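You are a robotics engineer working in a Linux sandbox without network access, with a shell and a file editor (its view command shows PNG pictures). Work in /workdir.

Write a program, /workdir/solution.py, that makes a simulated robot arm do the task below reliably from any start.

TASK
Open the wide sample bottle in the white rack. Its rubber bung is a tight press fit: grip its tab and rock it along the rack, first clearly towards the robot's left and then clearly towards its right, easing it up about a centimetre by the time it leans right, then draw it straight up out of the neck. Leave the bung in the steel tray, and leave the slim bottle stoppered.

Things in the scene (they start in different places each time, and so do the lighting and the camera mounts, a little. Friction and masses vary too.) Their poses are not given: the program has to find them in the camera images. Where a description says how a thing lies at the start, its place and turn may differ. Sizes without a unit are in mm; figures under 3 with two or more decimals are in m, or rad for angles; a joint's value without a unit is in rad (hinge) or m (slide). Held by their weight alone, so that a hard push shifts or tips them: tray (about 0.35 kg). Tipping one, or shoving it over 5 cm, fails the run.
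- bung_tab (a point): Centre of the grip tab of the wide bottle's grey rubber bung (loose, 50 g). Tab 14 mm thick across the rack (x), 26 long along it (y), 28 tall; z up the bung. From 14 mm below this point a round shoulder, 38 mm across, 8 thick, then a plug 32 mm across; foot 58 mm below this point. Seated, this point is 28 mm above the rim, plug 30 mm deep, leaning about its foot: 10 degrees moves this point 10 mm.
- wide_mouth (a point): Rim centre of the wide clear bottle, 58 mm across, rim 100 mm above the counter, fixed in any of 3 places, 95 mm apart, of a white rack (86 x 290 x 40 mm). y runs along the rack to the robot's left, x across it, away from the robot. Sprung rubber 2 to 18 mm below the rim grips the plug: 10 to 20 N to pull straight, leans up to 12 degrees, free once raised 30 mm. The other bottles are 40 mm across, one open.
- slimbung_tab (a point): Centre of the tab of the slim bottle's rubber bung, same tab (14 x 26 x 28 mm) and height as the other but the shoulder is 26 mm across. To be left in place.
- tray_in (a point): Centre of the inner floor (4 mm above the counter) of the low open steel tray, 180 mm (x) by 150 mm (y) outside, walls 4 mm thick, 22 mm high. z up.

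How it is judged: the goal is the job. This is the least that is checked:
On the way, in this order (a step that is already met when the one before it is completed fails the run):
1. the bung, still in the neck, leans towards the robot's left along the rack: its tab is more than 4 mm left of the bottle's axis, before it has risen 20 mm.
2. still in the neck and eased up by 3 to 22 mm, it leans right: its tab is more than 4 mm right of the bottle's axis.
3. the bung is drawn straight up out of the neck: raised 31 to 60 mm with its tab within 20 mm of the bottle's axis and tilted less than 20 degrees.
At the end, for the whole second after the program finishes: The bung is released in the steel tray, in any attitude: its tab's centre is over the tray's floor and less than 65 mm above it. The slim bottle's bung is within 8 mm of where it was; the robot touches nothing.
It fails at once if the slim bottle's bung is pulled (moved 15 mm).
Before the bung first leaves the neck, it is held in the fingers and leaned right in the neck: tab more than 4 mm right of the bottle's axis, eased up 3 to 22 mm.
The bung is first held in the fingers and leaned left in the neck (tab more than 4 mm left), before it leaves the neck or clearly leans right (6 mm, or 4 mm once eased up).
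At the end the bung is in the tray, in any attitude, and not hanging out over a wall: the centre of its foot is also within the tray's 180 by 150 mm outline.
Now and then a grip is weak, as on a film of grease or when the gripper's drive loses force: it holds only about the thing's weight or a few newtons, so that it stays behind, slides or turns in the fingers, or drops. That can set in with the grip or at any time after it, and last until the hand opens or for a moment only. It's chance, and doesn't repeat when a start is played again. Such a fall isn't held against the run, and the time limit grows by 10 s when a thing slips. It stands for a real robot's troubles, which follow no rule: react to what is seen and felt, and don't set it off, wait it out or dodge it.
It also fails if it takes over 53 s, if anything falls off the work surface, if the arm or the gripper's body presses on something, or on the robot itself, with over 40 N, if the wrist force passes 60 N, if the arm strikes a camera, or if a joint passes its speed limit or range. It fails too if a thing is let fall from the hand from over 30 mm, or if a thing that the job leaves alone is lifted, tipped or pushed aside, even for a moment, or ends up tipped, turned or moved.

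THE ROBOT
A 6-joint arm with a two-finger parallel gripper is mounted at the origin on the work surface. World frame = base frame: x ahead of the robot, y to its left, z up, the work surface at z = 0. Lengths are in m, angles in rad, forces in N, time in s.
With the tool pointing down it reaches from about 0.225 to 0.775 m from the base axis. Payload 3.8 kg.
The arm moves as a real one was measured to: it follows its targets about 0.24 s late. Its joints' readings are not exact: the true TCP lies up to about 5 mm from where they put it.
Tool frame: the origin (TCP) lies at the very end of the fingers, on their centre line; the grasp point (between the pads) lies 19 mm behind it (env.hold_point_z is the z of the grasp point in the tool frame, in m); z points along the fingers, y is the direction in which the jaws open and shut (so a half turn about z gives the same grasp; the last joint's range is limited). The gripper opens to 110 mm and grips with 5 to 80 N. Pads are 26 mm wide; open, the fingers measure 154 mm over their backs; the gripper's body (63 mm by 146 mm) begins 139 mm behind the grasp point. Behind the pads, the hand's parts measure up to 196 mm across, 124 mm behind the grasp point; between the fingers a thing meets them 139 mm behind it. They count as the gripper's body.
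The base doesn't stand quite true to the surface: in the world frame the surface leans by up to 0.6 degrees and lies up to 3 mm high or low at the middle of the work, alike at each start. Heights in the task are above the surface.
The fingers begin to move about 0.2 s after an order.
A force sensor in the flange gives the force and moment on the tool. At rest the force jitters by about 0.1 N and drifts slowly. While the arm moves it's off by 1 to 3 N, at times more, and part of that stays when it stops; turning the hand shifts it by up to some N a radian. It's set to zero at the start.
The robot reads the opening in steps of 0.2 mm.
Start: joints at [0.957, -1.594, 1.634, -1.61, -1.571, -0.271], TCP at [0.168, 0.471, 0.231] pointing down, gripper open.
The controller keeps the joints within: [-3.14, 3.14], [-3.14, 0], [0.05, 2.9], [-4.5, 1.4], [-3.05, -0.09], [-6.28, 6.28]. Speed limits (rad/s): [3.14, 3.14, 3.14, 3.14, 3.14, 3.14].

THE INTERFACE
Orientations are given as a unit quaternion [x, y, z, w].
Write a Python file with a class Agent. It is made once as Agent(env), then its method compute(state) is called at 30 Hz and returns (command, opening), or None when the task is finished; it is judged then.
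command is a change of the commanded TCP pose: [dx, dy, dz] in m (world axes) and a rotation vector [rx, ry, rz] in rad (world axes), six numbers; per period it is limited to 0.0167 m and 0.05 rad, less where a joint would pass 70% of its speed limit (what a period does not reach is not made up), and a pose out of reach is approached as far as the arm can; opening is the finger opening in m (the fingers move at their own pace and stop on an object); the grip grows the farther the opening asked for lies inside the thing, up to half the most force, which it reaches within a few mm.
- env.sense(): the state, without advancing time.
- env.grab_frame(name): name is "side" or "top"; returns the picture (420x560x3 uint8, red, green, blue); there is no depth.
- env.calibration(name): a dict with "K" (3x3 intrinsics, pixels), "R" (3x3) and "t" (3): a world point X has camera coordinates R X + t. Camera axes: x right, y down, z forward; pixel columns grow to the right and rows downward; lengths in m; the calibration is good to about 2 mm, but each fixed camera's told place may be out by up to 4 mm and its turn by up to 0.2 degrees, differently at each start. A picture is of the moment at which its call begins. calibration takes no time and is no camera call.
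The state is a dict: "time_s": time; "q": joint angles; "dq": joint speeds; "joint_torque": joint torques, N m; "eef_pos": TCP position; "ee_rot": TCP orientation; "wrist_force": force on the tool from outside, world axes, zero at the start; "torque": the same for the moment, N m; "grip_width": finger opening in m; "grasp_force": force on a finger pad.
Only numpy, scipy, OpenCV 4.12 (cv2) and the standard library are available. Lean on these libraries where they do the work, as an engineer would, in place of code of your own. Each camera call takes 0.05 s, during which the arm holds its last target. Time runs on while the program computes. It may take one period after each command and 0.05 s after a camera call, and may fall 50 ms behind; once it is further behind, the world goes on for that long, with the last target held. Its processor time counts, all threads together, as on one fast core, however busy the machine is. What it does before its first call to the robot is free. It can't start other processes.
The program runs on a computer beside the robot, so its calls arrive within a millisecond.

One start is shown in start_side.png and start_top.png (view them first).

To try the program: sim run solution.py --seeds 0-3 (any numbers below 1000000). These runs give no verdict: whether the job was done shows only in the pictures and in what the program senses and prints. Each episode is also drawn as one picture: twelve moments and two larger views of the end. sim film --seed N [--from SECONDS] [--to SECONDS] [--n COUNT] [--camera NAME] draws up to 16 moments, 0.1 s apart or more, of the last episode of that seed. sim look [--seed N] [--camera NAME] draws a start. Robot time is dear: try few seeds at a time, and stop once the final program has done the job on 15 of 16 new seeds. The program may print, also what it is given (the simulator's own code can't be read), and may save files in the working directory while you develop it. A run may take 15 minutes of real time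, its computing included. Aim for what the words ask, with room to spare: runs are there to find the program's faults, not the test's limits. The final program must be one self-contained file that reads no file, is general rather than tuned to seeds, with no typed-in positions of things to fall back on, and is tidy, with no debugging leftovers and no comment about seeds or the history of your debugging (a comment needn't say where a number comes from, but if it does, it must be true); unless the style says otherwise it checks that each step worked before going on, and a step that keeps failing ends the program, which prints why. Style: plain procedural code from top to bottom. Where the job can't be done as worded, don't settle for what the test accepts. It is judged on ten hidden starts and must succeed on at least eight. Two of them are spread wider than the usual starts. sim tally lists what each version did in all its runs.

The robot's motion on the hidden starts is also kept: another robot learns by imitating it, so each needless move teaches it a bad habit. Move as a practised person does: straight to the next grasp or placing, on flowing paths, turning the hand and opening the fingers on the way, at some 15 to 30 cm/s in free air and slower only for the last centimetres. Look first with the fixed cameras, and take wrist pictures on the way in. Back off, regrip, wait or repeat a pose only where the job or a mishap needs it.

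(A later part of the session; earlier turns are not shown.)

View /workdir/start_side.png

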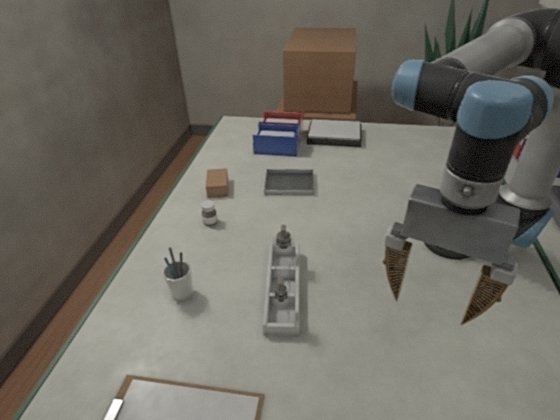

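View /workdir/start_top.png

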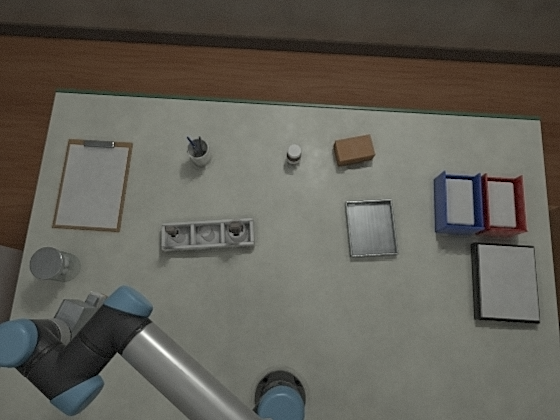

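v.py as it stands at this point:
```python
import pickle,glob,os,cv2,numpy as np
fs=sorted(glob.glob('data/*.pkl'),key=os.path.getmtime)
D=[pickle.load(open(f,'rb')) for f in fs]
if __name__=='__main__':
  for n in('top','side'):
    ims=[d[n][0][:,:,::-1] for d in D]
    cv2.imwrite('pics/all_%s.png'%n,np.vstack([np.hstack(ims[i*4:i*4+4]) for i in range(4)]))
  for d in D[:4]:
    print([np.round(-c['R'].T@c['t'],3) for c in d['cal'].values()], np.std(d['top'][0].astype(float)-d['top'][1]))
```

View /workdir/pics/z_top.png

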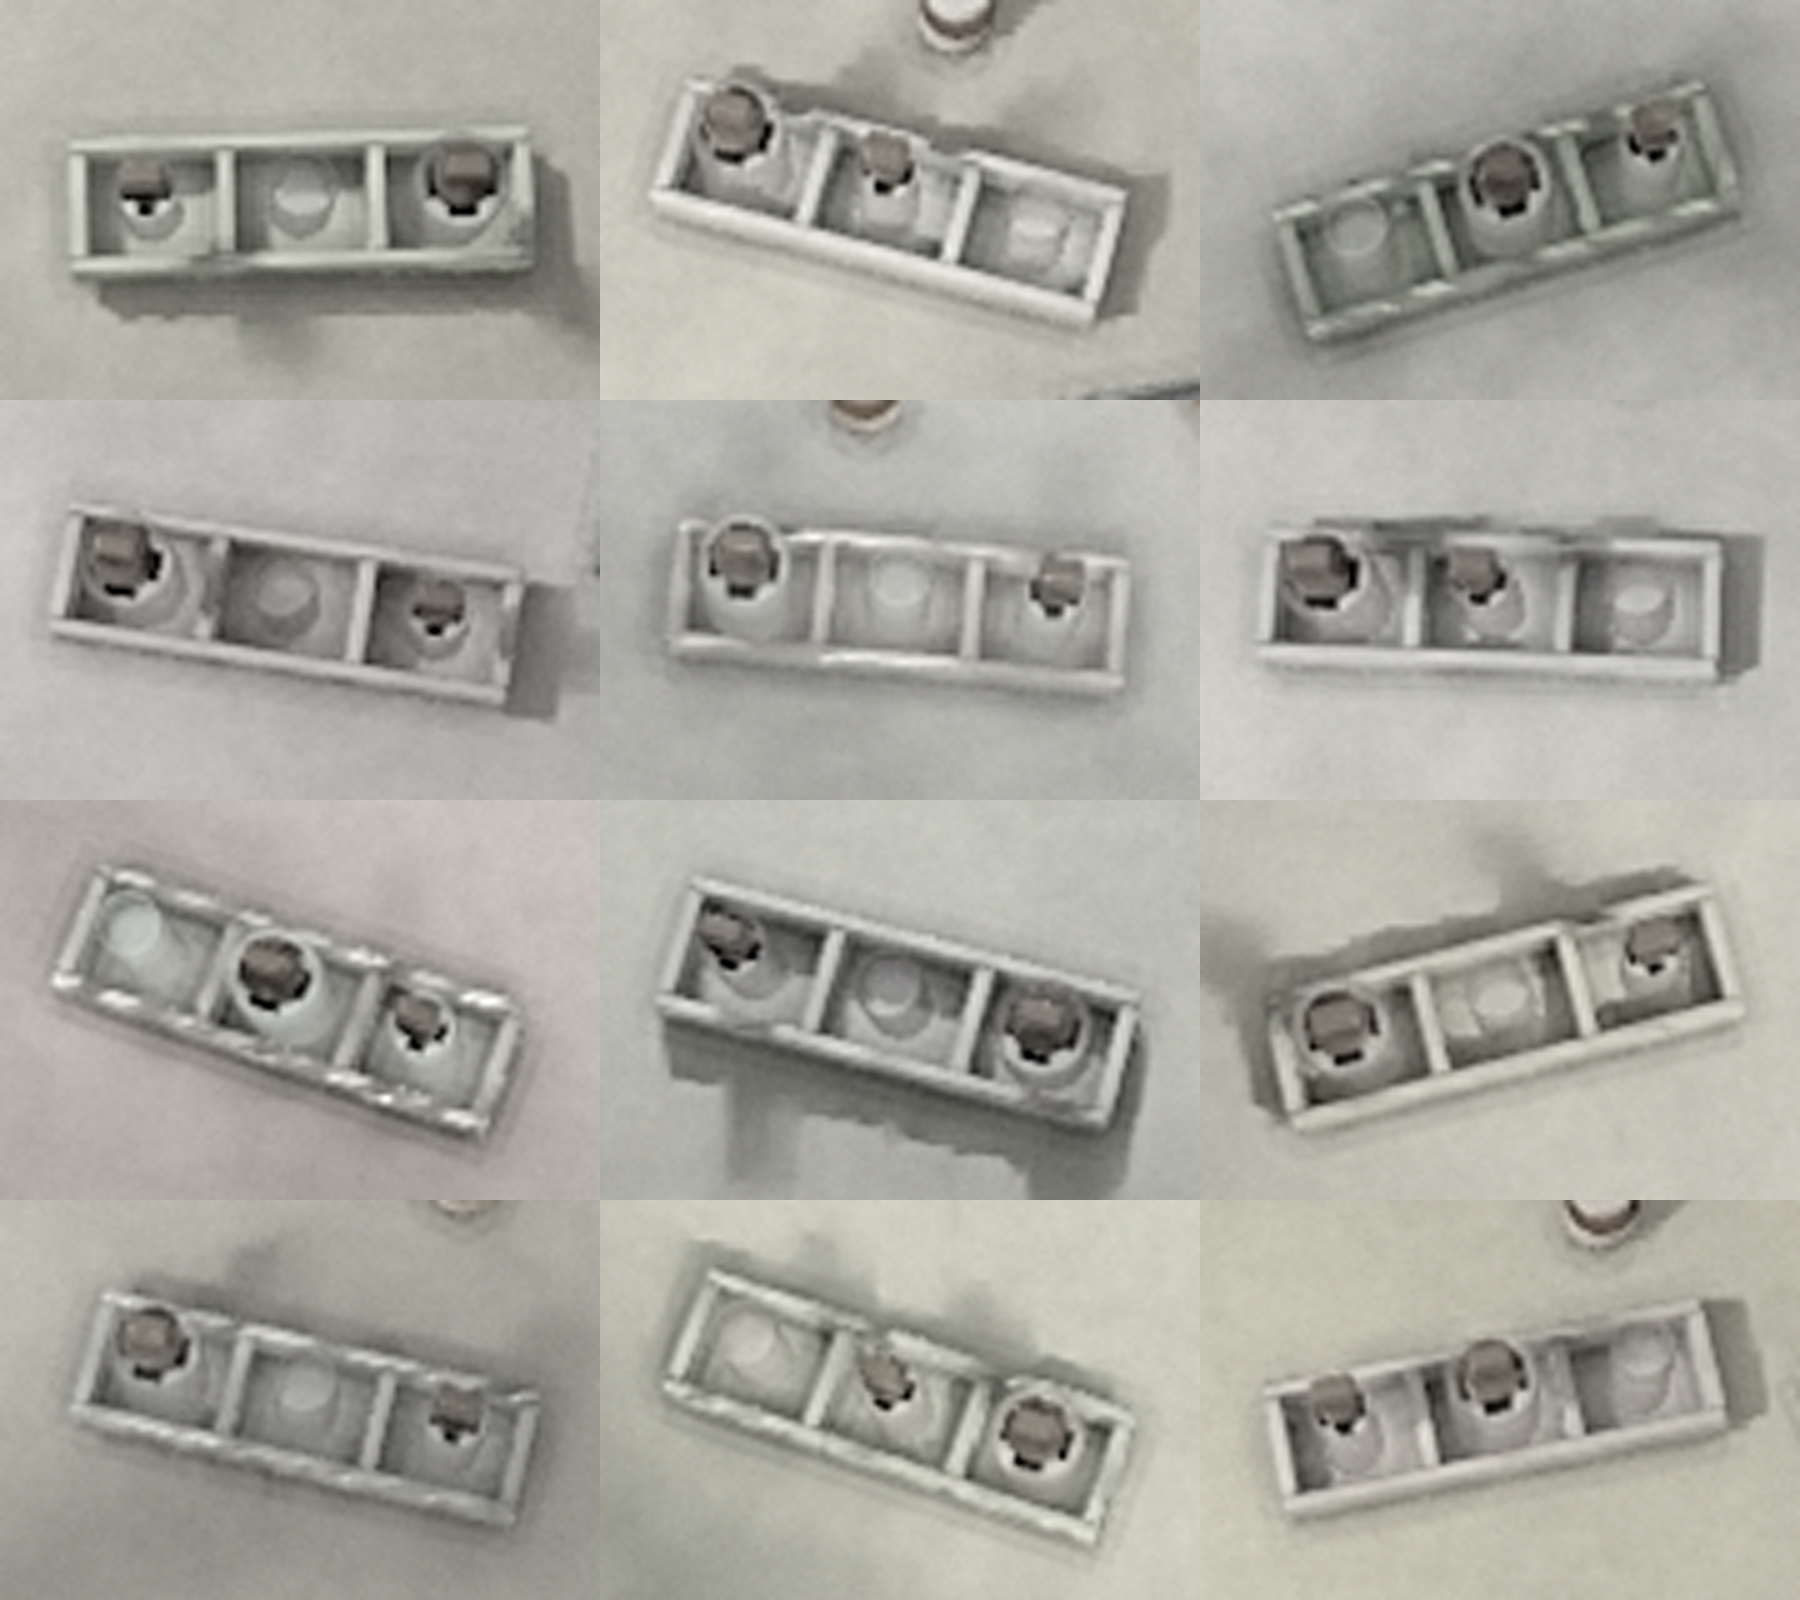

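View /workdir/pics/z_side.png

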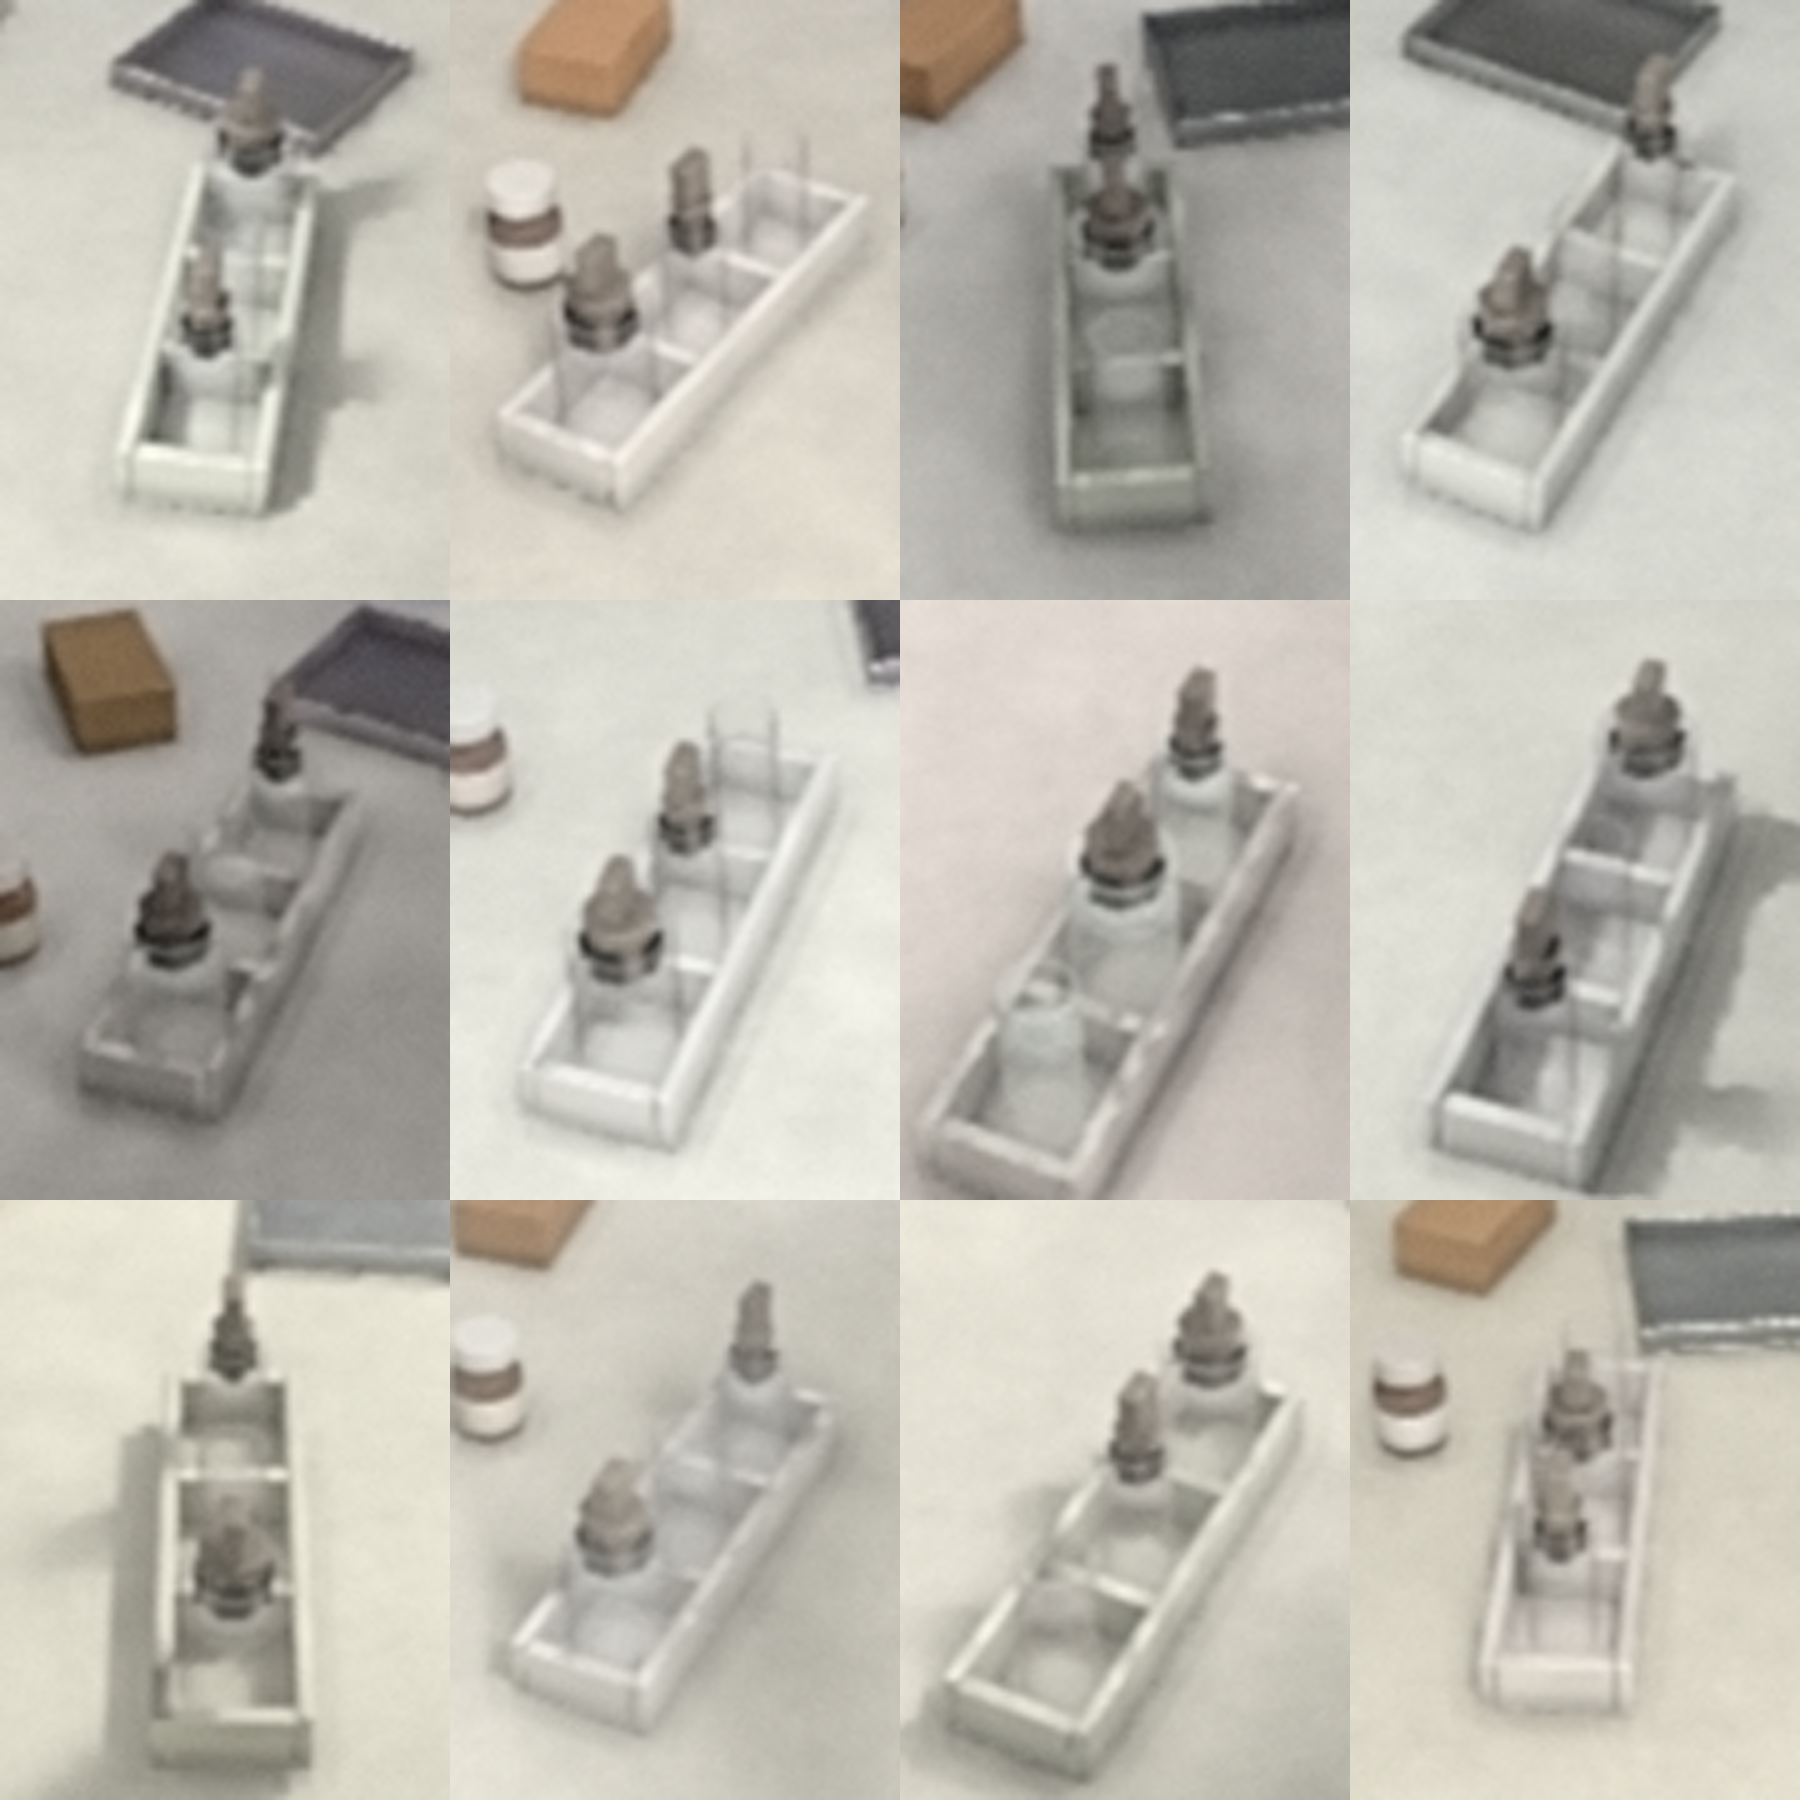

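```bash
cd /workdir; cat > p1.py <<'E'
from v import *
import time
from scipy.optimize import minimize
from scipy.ndimage import map_coordinates
def project(cal,P):
    p=(np.asarray(P)@cal['R'].T+cal['t'])@cal['K'].T
    return p[...,:2]/p[...,2:]
CELL=.003; X0,Y0=.15,-.6; NX,NY=240,400
def plan(img,cal,z):
    G=np.array([[0,CELL,X0],[CELL,0,Y0],[0,0,z]])
    H=cal['K']@(cal['R']@G+np.outer(cal['t'],[0,0,1]))
    return cv2.warpPerspective(img,H,(NY,NX),flags=cv2.INTER_LINEAR|cv2.WARP_INVERSE_MAP,borderMode=cv2.BORDER_REPLICATE)
def rot(a): return np.array([[np.cos(a),-np.sin(a)],[np.sin(a),np.cos(a)]])
def lines(segs):
    return np.vstack([np.linspace(a,b,int(np.hypot(*np.subtract(a,b))/CELL)) for a,b in segs])
def box(a,b): return [((a,-b),(a,b)),((-a,-b),(-a,b)),((-a,b),(a,b)),((-a,-b),(a,-b))]
RACK=lines(box(.039,.141)+[((-.035,y),(.035,y)) for y in(-.0475,.0475)])
TRAY=lines(box(.088,.073))
def search(score,pts,yaws):
    out=[]
    for a in yaws:
        p=np.round(pts@rot(a).T/CELL).astype(int); r=np.abs(p).max(0)
        T=np.zeros(2*r+1,np.float32); T[tuple((p+r).T)]=1
        m=cv2.filter2D(score,-1,T/T.sum(),borderType=cv2.BORDER_CONSTANT)
        out.append(m)
    out=np.array(out); m=out.max(0)
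    k,i,j=np.unravel_index(out.argmax(),out.shape)
    best=m[i,j]; m2=m.copy(); m2[max(0,i-10):i+10,max(0,j-10):j+10]=0
    f=lambda p:-map_coordinates(score,((pts@rot(p[2]*.02).T+p[:2]*CELL)/CELL).T,order=1).mean()
    p=np.array([i,j,yaws[k]/.02]); r=minimize(f,p,method='Nelder-Mead',options=dict(initial_simplex=np.vstack([p,p+np.eye(3)]),xatol=.03))
    return np.array([X0+r.x[0]*CELL,Y0+r.x[1]*CELL,r.x[2]*.02]),best,m2.max()
def logg(im): return np.log(np.float32(im).mean(2)+8)
if __name__=='__main__':
  A=[];B=[];S=[]
  for d in D:
    t=time.time()
    top=np.mean(d['top'][:2],0); c=d['cal']['top']
    g=plan(logg(top),c,.04)
    ridge=np.clip(cv2.GaussianBlur(g,(0,0),.8)-cv2.GaussianBlur(g,(0,0),3),-.08,.08)
    r=search(ridge,RACK,np.radians(np.arange(-45,46,3)))
    g2=plan(logg(top),c,.02)
    e=np.clip(np.abs(cv2.GaussianBlur(g2,(0,0),.7)-cv2.GaussianBlur(g2,(0,0),2)),0,.06); e=e-cv2.GaussianBlur(e,(0,0),5)
    tr=search(e,TRAY,np.radians(np.arange(-45,46,3)))
    print(np.round(r[0],3),np.round(r[1:],3),np.round(tr[0],3),np.round(tr[1:],3),round(time.time()-t,2))
    for L,pose,z,cam in((A,r[0],.04,'top'),(B,tr[0],.02,'top'),(S,tr[0],.02,'side')):
        xx,yy=np.mgrid[-120:120,-170:170]*.001
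        P=np.stack([xx,yy],-1)@rot(pose[2]).T+pose[:2]
        uv=project(d['cal'][cam],np.dstack([P,np.full_like(xx,z)])).astype('f')
        L.append(cv2.remap(np.mean(d[cam],0).astype('f'),uv[...,0],uv[...,1],cv2.INTER_CUBIC)[:,:,::-1])
  for n,L in(('A',A),('B',B),('S',S)):
    L=L+[np.mean(L,0)]*2
    cv2.imwrite('pics/%s.png'%n,np.vstack([np.hstack(L[i*6:i*6+6]) for i in range(3)])*1.2)
  cv2.imwrite('pics/o.png',np.vstack([cv2.imread('pics/%s.png'%n) for n in 'ABS']))
  m=np.mean(A,0).mean(2); print(np.round(m[60:180:2,100:240].mean(1))); print(np.round(m[100:140,10:330:2].mean(0)))
E
python3 p1.py
```

View /workdir/pics/o.png

```text
[0.484 0.028 0.051] [0.074 0.054] [ 0.517 -0.281 -0.378] [0.021 0.019] 0.33
[ 0.626  0.053 -0.281] [0.067 0.052] [ 0.413 -0.127  0.14 ] [0.019 0.014] 0.31
[0.575 0.107 0.279] [0.054 0.043] [ 0.539 -0.189  0.374] [0.022 0.017] 0.3
[ 0.467  0.125 -0.247] [0.069 0.054] [ 0.541 -0.169 -0.317] [0.024 0.015] 0.32
[ 0.614  0.018 -0.068] [0.063 0.053] [ 0.556 -0.303 -0.289] [0.026 0.015] 0.32
[ 0.543  0.172 -0.14 ] [0.063 0.046] [ 0.417 -0.166  0.29 ] [0.019 0.015] 0.39
[ 0.486  0.253 -0.252] [0.064 0.047] [ 0.456 -0.202 -0.128] [0.021 0.013] 0.3
[ 0.434  0.188 -0.165] [0.073 0.054] [ 0.573 -0.266  0.022] [0.023 0.016] 0.31
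[0.49  0.13  0.164] [0.07  0.055] [ 0.458 -0.255  0.091] [0.02  0.012] 0.33
[ 0.573  0.082 -0.225] [0.069 0.051] [ 0.371 -0.314  0.138] [0.024 0.014] 0.31
[ 0.474  0.185 -0.282] [0.068 0.049] [ 0.41  -0.284 -0.296] [0.022 0.014] 0.3
[0.617 0.078 0.16 ] [0.069 0.049] [ 0.558 -0.237  0.331] [0.019 0.016] 0.3
[ 0.522  0.234 -0.189] [0.073 0.051] [ 0.561 -0.132 -0.085] [0.023 0.014] 0.31
[0.589 0.174 0.227] [0.07  0.056] [ 0.537 -0.243 -0.372] [0.023 0.017] 0.31
[ 0.615  0.238 -0.143] [0.069 0.046] [ 0.538 -0.152 -0.309] [0.022 0.017] 0.36
[ 0.421  0.239 -0.274] [0.071 0.056] [ 0.582 -0.187  0.244] [0.022 0.015] 0.36
[104. 101.  99.  95.  90.  85.  85.  92. 104. 117. 129. 135. 133. 120.
 101.  88.  88.  92.  95.  97.  98.  99. 101. 102. 103. 104. 103. 103.
 102. 101. 100.  99.  98.  96.  95.  93.  91.  89.  88.  87.  86.  83.
  82.  82.  85.  88.  94. 105. 120. 130. 128. 119. 109. 104. 105. 108.
 112. 114. 116. 118.]
[107. 104. 102. 100.  96.  91.  87.  96. 115. 129. 134. 135. 130. 114.
  98.  89.  89.  93.  96.  98. 100. 103. 104. 102.  97.  93.  95.  99.
 100.  97.  93.  91.  91.  93.  94.  94.  95.  95.  93.  94.  98.  97.
  95.  94.  91.  90.  90.  90.  88.  85.  80.  75.  74.  89. 113. 128.
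 133. 134. 126. 108.  91.  84.  86.  91.  94.  97. 101. 104. 106. 105.
 103. 102. 103. 104. 103. 101.  98.  97.  98.  99.  98.  96.  94.  93.
  95.  96.  97.  94.  91.  90.  91.  92.  93.  91.  87.  83.  79.  76.
  76.  77.  85. 104. 121. 128. 130. 125. 111.  95.  88.  90.  94.  96.
  97.  97.  99. 101. 103. 105. 107. 106. 102.  97.  96.  97.  99.  98.
  94.  90.  88.  88.  88.  90.  90.  90.  88.  89.  91.  92.  91.  88.
  84.  82.  80.  78.  79.  81.  88. 106. 125. 135. 137. 133. 122. 110.
 104. 104. 108. 112. 114. 116.]
[ WARN:0@6.043] global loadsave.cpp:1063 imwrite_ Unsupported depth image for selected encoder is fallbacked to CV_8U.
```

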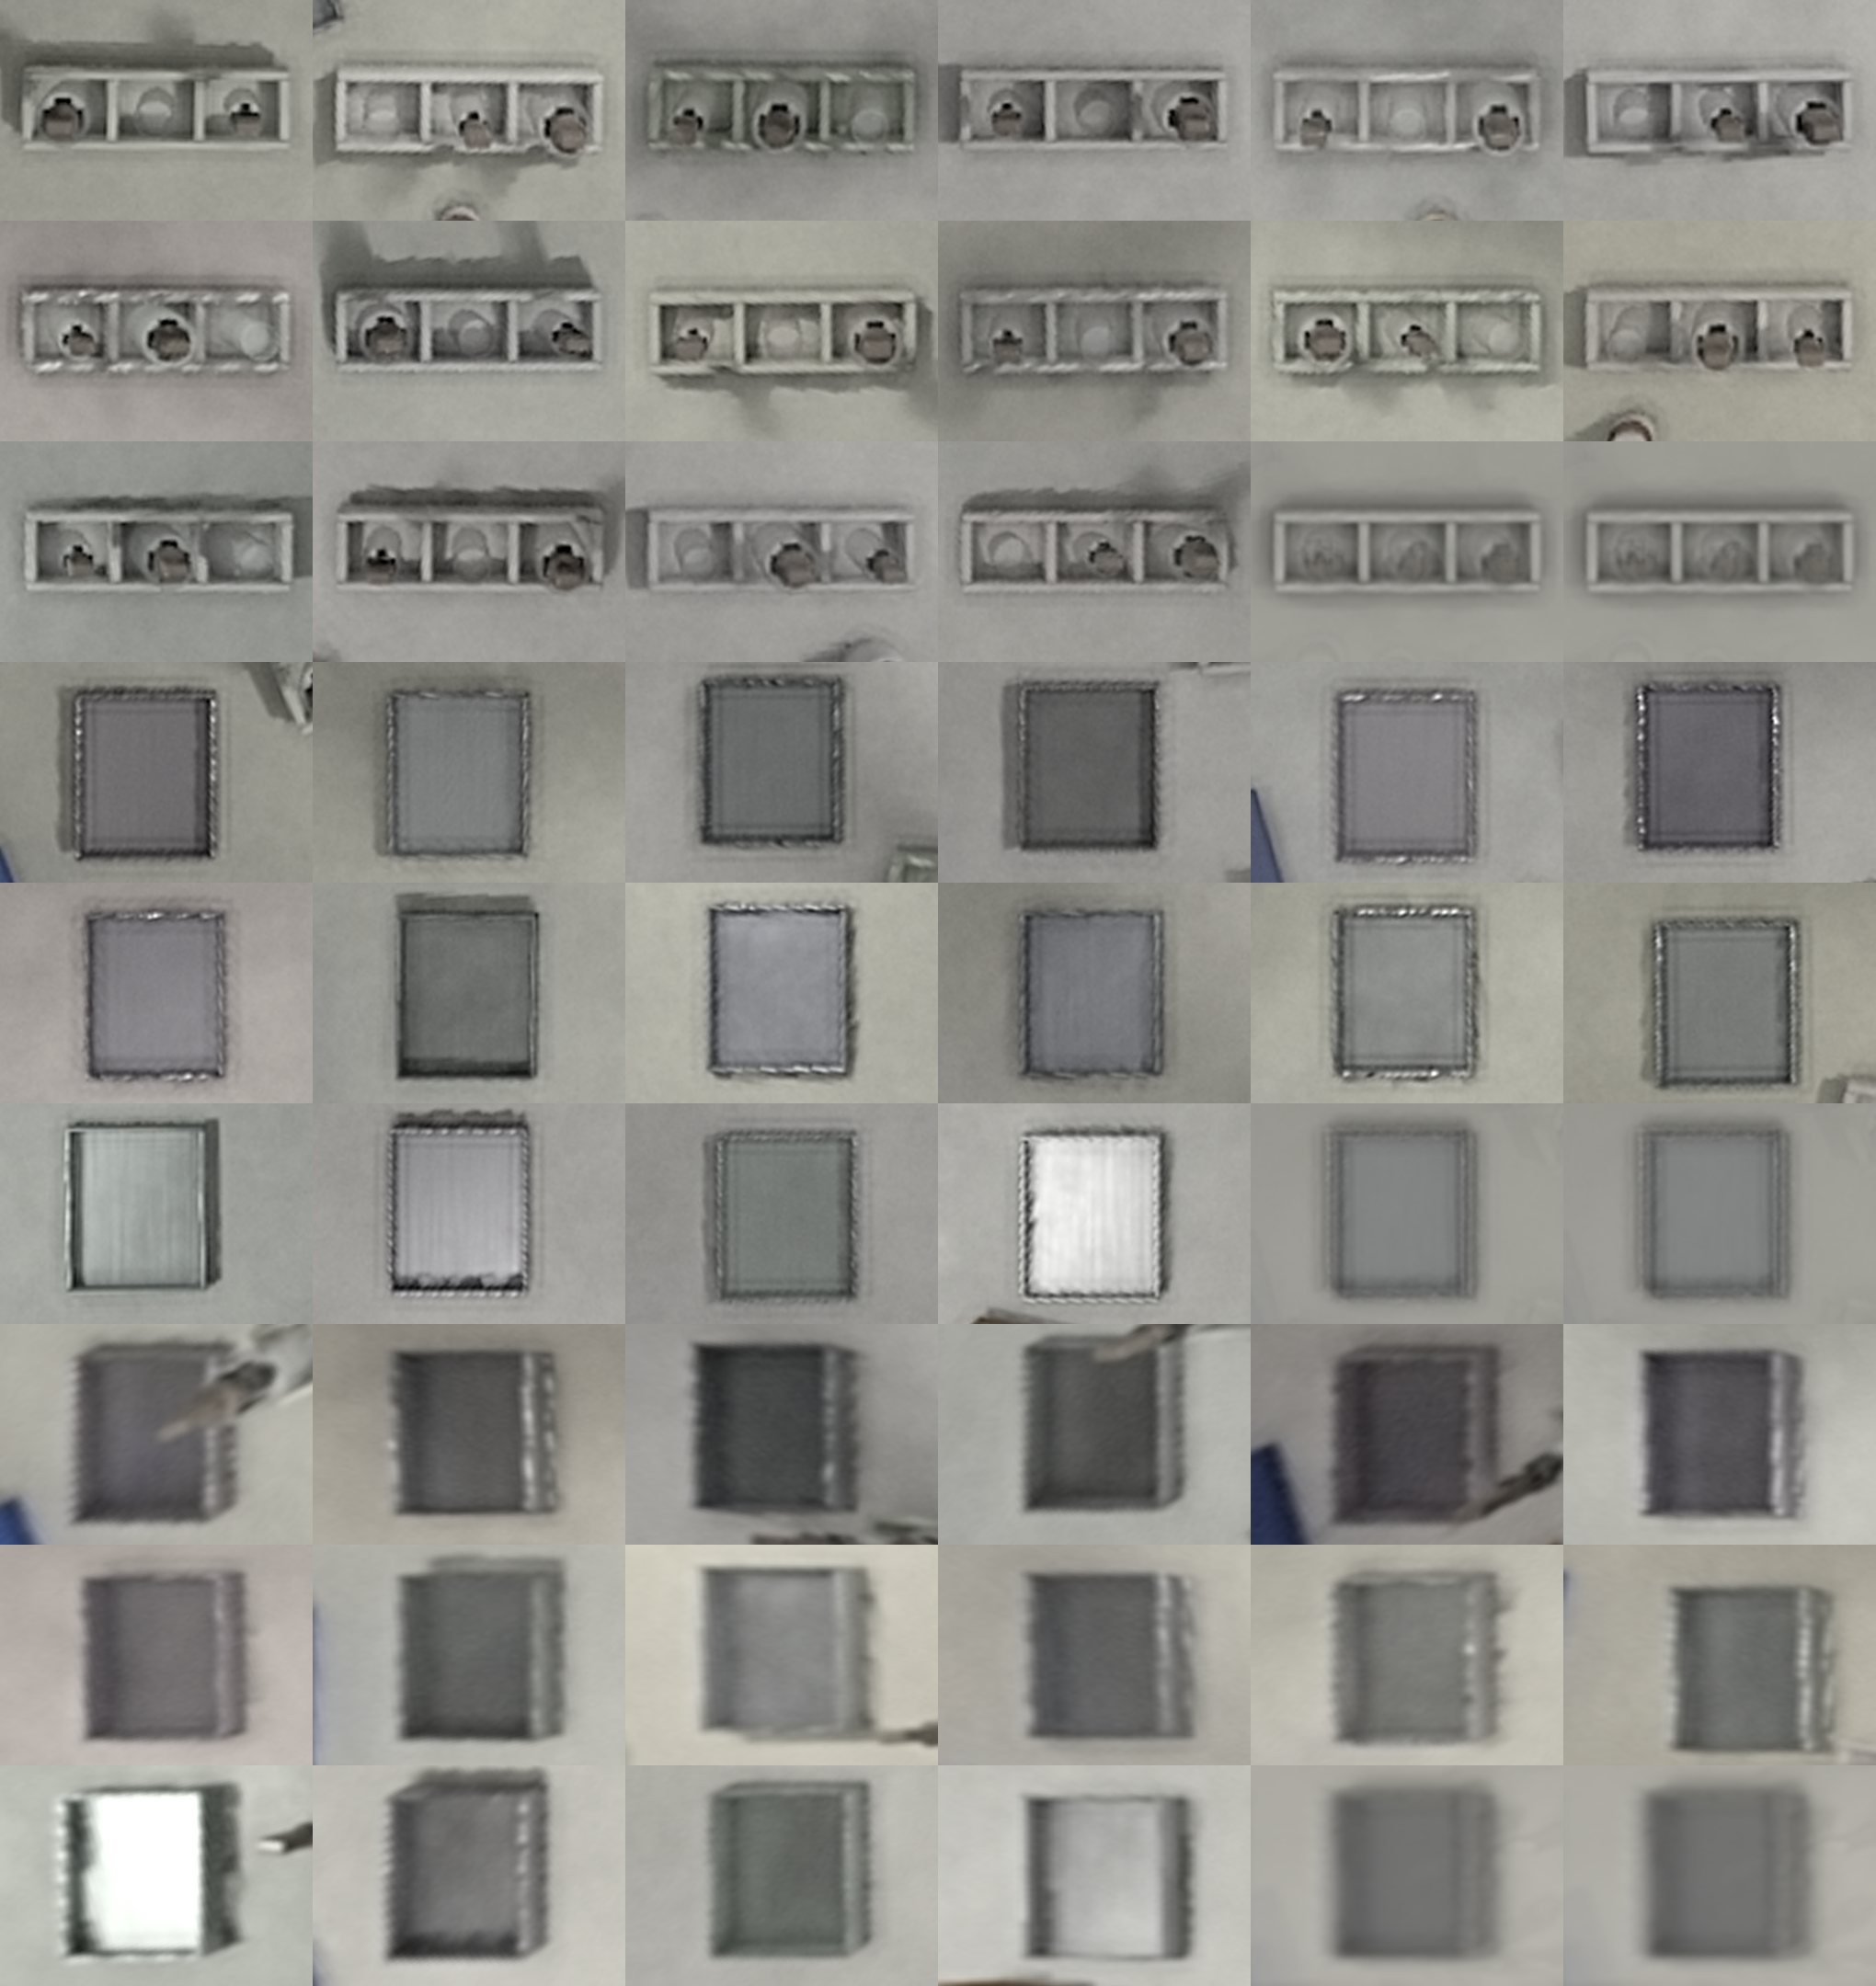

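```bash
cd /workdir; cat > vis.py <<'E'
import itertools
import cv2
import numpy as np
from scipy.ndimage import map_coordinates
from scipy.optimize import minimize
from scipy.spatial.transform import Rotation

cv2.setNumThreads(1)

# Sizes of the things (m).
RACK_HEIGHT = 0.040
SLOT_PITCH = 0.095
RIM_HEIGHT = 0.100
TAB_HEIGHT = 0.128
TAB_HALF = np.array([0.007, 0.013, 0.014])
FOOT_DEPTH = 0.058
WIDE_RADIUS, SLIM_RADIUS = 0.019, 0.013
TRAY_HALF = np.array([0.090, 0.075])
TRAY_HEIGHT, TRAY_FLOOR = 0.022, 0.004

# Grid of the plan views: the part of the counter that the arm can reach.
CELL = 0.003
GRID_ORIGIN = np.array([0.15, -0.60])
GRID_SHAPE = (240, 400)

UP = np.array([0.0, 0.0, 1.0])


def about_z(yaw):
    return Rotation.from_rotvec(yaw * UP)


def project(cal, points):
    p = (points @ cal["R"].T + cal["t"]) @ cal["K"].T
    return p[..., :2] / p[..., 2:]


def log_grey(image):
    return np.log(image.mean(axis=2) + 8.0)


def blur(image, sigma):
    return cv2.GaussianBlur(image, (0, 0), sigma)


def plan_view(image, cal, height):
    """Resample a picture on the level plane at a height; rows run along x, columns along y."""
    grid = np.array([[0, CELL, GRID_ORIGIN[0]], [CELL, 0, GRID_ORIGIN[1]], [0, 0, height]])
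    homography = cal["K"] @ (cal["R"] @ grid + np.outer(cal["t"], UP))
    return cv2.warpPerspective(image, homography, GRID_SHAPE[::-1], borderMode=cv2.BORDER_REPLICATE,
                               flags=cv2.INTER_LINEAR | cv2.WARP_INVERSE_MAP)


def rectangle(a, b):
    return [((a, -b), (a, b)), ((-a, -b), (-a, b)), ((-a, b), (a, b)), ((-a, -b), (a, -b))]


def fit_outline(evidence, bars):
    """Place a figure of straight bars where every bar lies on evidence. Returns xy, yaw, score."""
    bars = [np.linspace(a, b, 16) / CELL for a, b in bars]
    reach = int(max(np.linalg.norm(bar, axis=1).max() for bar in bars)) + 1

    def turned(bar, yaw):
        return bar @ about_z(yaw).as_matrix()[:2, :2].T

    padded = np.pad(evidence, reach)
    rows, cols = evidence.shape
    best = (-np.inf,)
    for yaw in np.radians(np.arange(-60, 61, 3)):
        sums = np.zeros((len(bars), rows, cols), np.float32)
        for total, bar in zip(sums, bars):
            for i, j in np.round(turned(bar, yaw)).astype(int) + reach:
                total += padded[i:i + rows, j:j + cols]
        score = (sums.mean(axis=0) + sums.min(axis=0)) / 32
        _, peak, _, (j, i) = cv2.minMaxLoc(score)
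        best = max(best, (peak, i, j, yaw))
        global DBG
        DBG = score if yaw < -1.04 else np.maximum(DBG, score)

    points = np.vstack(bars)
    start = np.array([best[1], best[2], best[3] * reach])
    fit = refine(lambda p: map_coordinates(evidence, (turned(points, p[2] / reach) + p[:2]).T, order=1).mean(),
                 start, 1.0)
    return GRID_ORIGIN + fit[:2] * CELL, fit[2] / reach, best[0]


def refine(score, start, step):
    simplex = np.vstack([start, start + step * np.eye(len(start))])
    return minimize(lambda p: -score(p), start, method="Nelder-Mead",
                    options={"initial_simplex": simplex, "xatol": step / 20, "fatol": np.inf}).x


def find_rack(image, cal):
    """The tops of the rack's walls and dividers form a bright ladder."""
    grey = plan_view(log_grey(image), cal, RACK_HEIGHT)
    ridges = np.clip(blur(grey, 0.8) - blur(grey, 3.0), -0.08, 0.08) / 0.08
    dividers = [((-0.035, y), (0.035, y)) for y in (-SLOT_PITCH / 2, SLOT_PITCH / 2)]
    return fit_outline(ridges, rectangle(0.039, 0.141) + dividers)


def find_tray(image, cal):
    """The tray may look dark or bright, but is always a colourless rectangle of sharp edges."""
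    grey = plan_view(log_grey(image), cal, TRAY_HEIGHT)
    edges = blur(np.minimum(np.abs(blur(grey, 0.7) - blur(grey, 2.0)) / 0.06, 1.0), 1.0)
    colour = blur(plan_view(image, cal, TRAY_HEIGHT), 1.5)
    coloured = np.float32(np.ptp(colour, axis=2) > 0.3 * colour.max(axis=2))
    return fit_outline(edges - blur(edges, 6.0) - blur(coloured, 3.0), rectangle(*(TRAY_HALF - 0.002)))


def bung_parts(radius, seated):
    """Convex parts of a bung about its tab's centre; a seated one has the neck's rubber round it."""
    def cylinder(r, top, bottom):
        return np.array([(r * np.cos(a), r * np.sin(a), z)
                         for a in np.arange(16) * np.pi / 8 for z in (top, bottom)])

    parts = [np.array(list(itertools.product((-1, 1), repeat=3))) * TAB_HALF,
             cylinder(radius, -0.014, -0.022),
             cylinder(radius - 0.003, -0.022, -FOOT_DEPTH + (0.008 if seated else 0.0))]
    if seated:
        parts.append(cylinder(radius + 0.001, -0.030, -0.046))
    return parts


def silhouette(cal, parts, corner, size):
    """Coverage of the parts (world points) in the square window with its top left at corner."""
    canvas = np.zeros((4 * size, 4 * size), np.uint8)
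    for part in parts:
        pixels = (project(cal, part) - corner + 0.5) * 4 - 0.5
        cv2.fillConvexPoly(canvas, cv2.convexHull(np.int32(np.round(pixels * 16))), 255, shift=4)
    return blur(cv2.resize(canvas, (size, size), interpolation=cv2.INTER_AREA) / np.float32(255), 0.6)


def bung_match(grey, cal, parts, tab, turn):
    """How much darker the picture is just inside the bung's outline than just outside it."""
    size = 56
    corner = np.round(project(cal, tab + turn.apply([0, 0, -0.022]))).astype(int) - size // 2
    window = cv2.getRectSubPix(grey, (size, size), tuple(corner + (size - 1) / 2))
    cover = silhouette(cal, [turn.apply(part) + tab for part in parts], corner, size)
    kernel = cover - blur(cover, 2.0)
    return -2 * np.sum(kernel * window) / np.abs(kernel).sum()
E
cat > p2.py <<'E'
from v import *
import vis,time
from vis import *
W,S=bung_parts(WIDE_RADIUS,1),bung_parts(SLIM_RADIUS,1)
out=[];E=[]
def second(xy):
    i,j=((xy-GRID_ORIGIN)/CELL).astype(int); m=vis.DBG.copy(); m[max(i-8,0):i+8,max(j-8,0):j+8]=0; return m.max()
for d in D:
    t=time.time()
    im={n:np.float32(np.mean(d[n][:2],0)) for n in('top','side')}; c=d['cal']
    xy,yaw,s=find_rack(im['top'],c['top']); s2=second(xy); txy,tyaw,ts=find_tray(im['top'],c['top']); ts2=second(txy)
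    t1=time.time()-t
    g={n:log_grey(im[n]) for n in im}; R=about_z(yaw)
    slots=[np.r_[xy,TAB_HEIGHT]+R.apply([0,k*SLOT_PITCH,0]) for k in(-1,0,1)]
    M=np.array([[bung_match(g['top'],c['top'],P,p,R) for p in slots] for P in(W,S)])
    perm=sorted([(M[0,a]+M[1,b],a,b) for a,b in itertools.permutations(range(3),2)])[::-1]
    _,a,b=perm[0]
    o={}
    for n in g:
        f=lambda p:bung_match(g[n],c[n],W,slots[a]+np.r_[p,0],R)+bung_match(g[n],c[n],S,slots[b]+np.r_[p,0],R)
        o[n]=refine(f,np.zeros(2),.004)
        if n=='side':
          u=project(c[n],slots[a]).astype(int)-[20,14]
          w=cv2.resize(im[n][u[1]:u[1]+40,u[0]:u[0]+40,::-1]*1.4,None,fx=8,fy=8,interpolation=cv2.INTER_CUBIC)
          for P in W: cv2.polylines(w,[cv2.convexHull(np.int32((project(c[n],R.apply(P)+slots[a]+np.r_[o[n],0])-u+.5)*8))],True,(0,0,255))
          out.append(w)
    E.append(np.r_[o['top'],o['side']])
    print(np.round([s,s2,ts,ts2],2),np.round(txy,2),a,b,np.round([perm[0][0],perm[1][0]],2),np.round(M.ravel(),2),np.round(E[-1]*1e3,1),round(t1,2),round(time.time()-t,2))
print(np.mean(E,0)*1e3,np.std(E,0)*1e3)
cv2.imwrite('pics/o.png',np.vstack([np.hstack(out[i*4:i*4+4]) for i in range(4)]).clip(0,255).astype('uint8'))
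E
python3 p2.py
```

View /workdir/pics/o.png

```text
[0.74 0.37 0.25 0.24] [ 0.51 -0.29] 0 2 [0.97 0.58] [ 0.59  0.01  0.11 -0.03 -0.01  0.38] [ 0.6 -2.  -0.6 -3. ] 0.35 0.4
[0.78 0.53 0.26 0.12] [ 0.42 -0.14] 2 1 [0.74 0.36] [-0.07  0.06  0.46 -0.1   0.28  0.14] [ 2.4 -0.4 -4.6  5.8] 0.33 0.38
[0.59 0.42 0.27 0.2 ] [ 0.52 -0.2 ] 1 0 [0.9  0.46] [ 0.02  0.53 -0.11  0.37  0.23 -0.07] [ 2.2 -0.4  6.6 -6.2] 0.32 0.36
[0.59 0.38 0.29 0.21] [ 0.54 -0.17] 2 0 [0.94 0.48] [ 0.1  -0.02  0.57  0.37 -0.09 -0.07] [-0.   0.3 -1.   3.6] 0.24 0.27
[0.77 0.49 0.32 0.13] [ 0.56 -0.3 ] 2 0 [0.66 0.34] [ 0.09 -0.07  0.39  0.27 -0.05  0.16] [3.1 0.8 2.7 1.4] 0.24 0.27
[0.76 0.48 0.25 0.16] [ 0.42 -0.17] 2 1 [0.85 0.52] [-0.02  0.06  0.6  -0.08  0.25  0.07] [2.6 0.6 1.4 4.9] 0.24 0.27
[0.7  0.38 0.29 0.08] [ 0.46 -0.2 ] 1 0 [1.18 0.65] [-0.02  0.76 -0.09  0.41  0.28 -0.11] [ 1.9  1.2 -0.4  1.9] 0.23 0.26
[0.87 0.38 0.3  0.17] [ 0.57 -0.26] 0 2 [0.92 0.47] [ 0.45  0.    0.23  0.   -0.08  0.47] [ 0.2  1.3 -1.3  6.3] 0.23 0.26
[0.79 0.53 0.29 0.09] [ 0.46 -0.25] 2 0 [0.52 0.29] [ 0.03 -0.03  0.38  0.13 -0.09 -0.01] [2.9 2.1 1.9 0.2] 0.24 0.27
[0.76 0.42 0.29 0.08] [ 0.37 -0.31] 2 0 [0.69 0.38] [ 0.05 -0.05  0.43  0.26 -0.05  0.09] [ 2.   0.7 -0.9  8.9] 0.23 0.26
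[0.76 0.45 0.3  0.07] [ 0.41 -0.28] 0 1 [0.84 0.4 ] [ 0.47  0.1  -0.01  0.03  0.37 -0.07] [ 2.4  0.9 10.1  1. ] 0.23 0.26
[0.78 0.43 0.25 0.19] [ 0.56 -0.23] 1 2 [0.75 0.38] [-0.04  0.42  0.11 -0.05  0.12  0.33] [ 1.6 -1.  -3.6  8.5] 0.24 0.27
[0.63 0.3  0.32 0.1 ] [ 0.55 -0.14] 1 0 [0.62 0.34] [ 0.18  0.38  0.05  0.24  0.09 -0.04] [2.  4.3 3.9 2.7] 0.25 0.28
[0.73 0.51 0.3  0.18] [ 0.53 -0.25] 2 0 [0.99 0.57] [0.14 0.03 0.55 0.44 0.02 0.28] [ 1.2  3.1  3.5 -2.1] 0.26 0.29
[0.72 0.34 0.25 0.18] [ 0.54 -0.14] 1 2 [0.83 0.43] [0.03 0.42 0.21 0.01 0.14 0.41] [ 1.2  0.8 -7.4 -3.3] 0.27 0.31
[0.65 0.39 0.31 0.08] [ 0.58 -0.19] 2 1 [0.6  0.25] [-0.07  0.08  0.39 -0.14  0.21  0.07] [ 0.9  1.6 -3.   3.8] 0.26 0.29
[1.70509434 0.87582779 0.46555865 2.14488328] [0.90847346 1.47689369 4.21403733 4.16825833]
```

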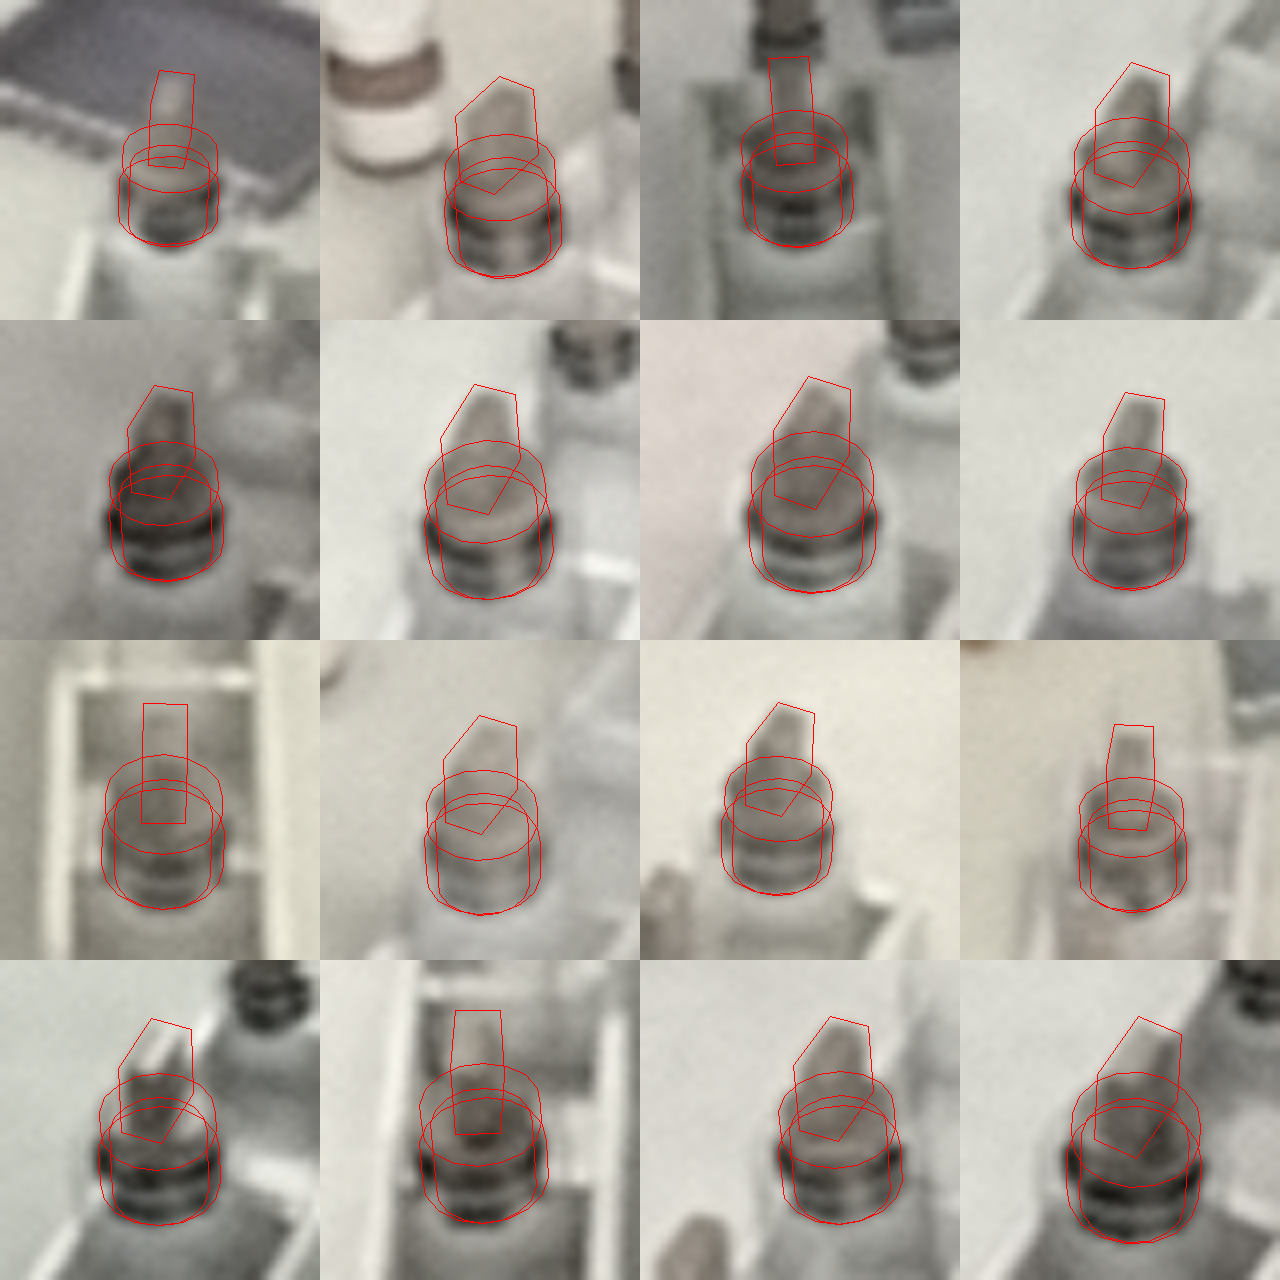

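```bash
cd /workdir; cat vis.py > e1.py; cat >> e1.py <<'E'

import pickle
DT=1/30
def ease(s):
    s=np.clip(s,0,1); return s**3*(10-15*s+6*s*s)
class Agent:
    def __init__(s,env):
        s.env=env; s.g=None; s.log=[]; s.im={}
    def compute(s,st):
        s.st=st
        if s.g is None:
            s.p=st['eef_pos'].copy(); s.R=Rotation.from_quat(st['ee_rot']); s.o=.11; s.g=s.run(); s.ph=''
        s.log.append(dict(st,cp=s.p.copy(),ph=s.ph))
        r=next(s.g,None)
        if r is None: pickle.dump(dict(log=s.log,im=s.im,cal=s.c,tab=s.tab,yaw=s.yaw),open('/workdir/log_%d.pkl'%(s.tab[0]*1e3),'wb')); print(s.tab,s.yaw)
        return r
    def go(s,f,T):
        n=int(T/DT)
        for i in range(1,n+1):
            p,R=f(i/n); c=np.r_[p-s.p,(R*s.R.inv()).as_rotvec()]; s.p,s.R=p,R
            yield c,s.o
    def wait(s,T,ph):
        yield from s.go(lambda u:(s.p,s.R),T)
        s.im[ph]={n:s.env.grab_frame(n) for n in('side','top')}
    def run(s):
        e=s.env
        im={n:np.float32(e.grab_frame(n)) for n in('top','side')}; c=s.c={n:e.calibration(n) for n in im}
        xy,yaw,_=find_rack(im['top'],c['top']); txy,tyaw,ts=find_tray(im['top'],c['top'])
        W,S=bung_parts(WIDE_RADIUS,1),bung_parts(SLIM_RADIUS,1)
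        g={n:log_grey(im[n]) for n in im}; R=about_z(yaw)
        slots=[np.r_[xy,TAB_HEIGHT]+R.apply([0,k*SLOT_PITCH,0]) for k in(-1,0,1)]
        M=np.array([[bung_match(g['top'],c['top'],P,p,R) for p in slots] for P in(W,S)])
        _,a,b=max((M[0,a]+M[1,b],a,b) for a,b in itertools.permutations(range(3),2))
        o=[refine(lambda p:bung_match(g[n],c[n],W,slots[a]+np.r_[p,0],R)+bung_match(g[n],c[n],S,slots[b]+np.r_[p,0],R),np.zeros(2),.004) for n in g]
        tab=s.tab=slots[a]+np.r_[np.mean(o,0),0]; s.yaw=yaw; print(o)
        Rg=R*Rotation.from_matrix([[0,-1,0],[-1,0,0],[0,0,-1]])
        p0,R0=s.p,s.R; rv=(Rg*R0.inv()).as_rotvec(); goal=tab+[0,0,.04]
        s.o=.045; s.ph='app'
        yield from s.go(lambda u:(p0+(goal-p0)*ease(u),Rotation.from_rotvec(rv*ease(u))*R0),2.5)
        yield from s.wait(.5,'above')
        # development only: touch the top of the tab to measure the height error
        s.o=0; s.ph='touch'
        yield from s.wait(1.2,'closed')
        f0=s.st['wrist_force'][2]
        while s.st['wrist_force'][2]-f0<4 and s.p[2]>.13:
            yield from s.go(lambda u:(s.p-[0,0,.0003],s.R),DT*1.01)
        print('touch',s.st['eef_pos'][2],s.st['grip_width'])
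        p0=s.p
        yield from s.go(lambda u:(p0+(goal-p0)*ease(u),s.R),.5)
        s.o=.045
        yield from s.wait(.8,'x')
        s.ph='down'; p0=s.p; grip=tab-[0,0,.008]
        yield from s.go(lambda u:(p0+(grip-p0)*ease(u),s.R),.7)
        yield from s.wait(.5,'open')
        s.ph='close'; s.o=0
        yield from s.wait(1.5,'grip')
        foot=tab-[0,0,FOOT_DEPTH]
        def pose(l,h):
            T=Rotation.from_rotvec(-np.radians(l)*R.apply([1,0,0])); return foot+T.apply(grip-foot)+[0,0,h],T*Rg
        s.ph='left'
        yield from s.go(lambda u:pose(8*ease(u),0),1)
        yield from s.wait(.5,'left')
        s.ph='right'
        yield from s.go(lambda u:pose(8-16*ease(u),.01*ease(u)),1.5)
        yield from s.wait(.5,'right')
        s.ph='mid'
        yield from s.go(lambda u:pose(-8+8*ease(u),.01+.003*ease(u)),.8)
        s.ph='up'
        yield from s.go(lambda u:pose(0,.013+.06*ease(u)),1.5)
        yield from s.wait(.5,'up')
        s.ph='carry'; p0=s.p; goal=np.r_[txy,p0[2]]
        yield from s.go(lambda u:(p0+(goal-p0)*ease(u),s.R),2)
        s.ph='lower'; p0=s.p; goal=np.r_[txy,.07]
        yield from s.go(lambda u:(p0+(goal-p0)*ease(u),s.R),1.2)
        yield from s.wait(.5,'low')
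        f0=s.st['wrist_force'][2]
        while s.st['wrist_force'][2]-f0<3 and s.p[2]>.04:
            yield from s.go(lambda u:(s.p-[0,0,.0004],s.R),DT*1.01)
        print('floor',s.st['eef_pos'][2])
        s.o=.045; s.ph='rel'
        yield from s.wait(.8,'rel'); p0=s.p
        yield from s.go(lambda u:(p0+np.array([0,0,.08])*ease(u),s.R),.8)
        yield from s.wait(.3,'end')
E
sim run e1.py --seeds 0-1; ls . pics; python3 -c "import matplotlib; print('mpl')"
```

```text
seed 0: ran (29.06 s, 0.26 s of it while the program computed)
  peaks (forces smoothed over 0.04 s; joint_speed as a share of its limit): {'wrist_N': 9.0, 'joint_speed': 0.25}
  printed:
    [array([ 0.00252008, -0.00017175]), array([-0.00410156,  0.00493359])]
    touch 0.13722266331103528 0.000534
    floor 0.04232622416712535
    [0.65284729 0.14658424 0.128     ] -0.29318265368378965
seed 1: ran (27.97 s, 0.31 s of it while the program computed)
  peaks (forces smoothed over 0.04 s; joint_speed as a share of its limit): {'wrist_N': 22.6, 'joint_speed': 0.4}
  printed:
    [array([ 0.00215869, -0.00011816]), array([ 0.00655043, -0.00610919])]
    touch 0.13783710794046755 0.000534
    floor 0.055258218420265987
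    [0.57903973 0.10347404 0.128     ] 0.2796180434521419
seed 0 drawn, picture: /workdir/pics/film_18_0.png
seed 1 drawn, picture: /workdir/pics/film_18_1.png
2 run
.:
cap.py
data
e1.py
log_579.pkl
log_652.pkl
p1.py
p2.py
pics
start_side.png
start_top.png
v.py
vis.py
z.py

pics:
A.png
B.png
S.png
all_side.png
all_top.png
film_18_0.png
film_18_1.png
look_1.png
o.png
z_side.png
z_top.png
Traceback (most recent call last):
  File "<string>", line 1, in <module>
    import matplotlib; print('mpl')
    ^^^^^^^^^^^^^^^^^
ModuleNotFoundError: No module named 'matplotlib'
```

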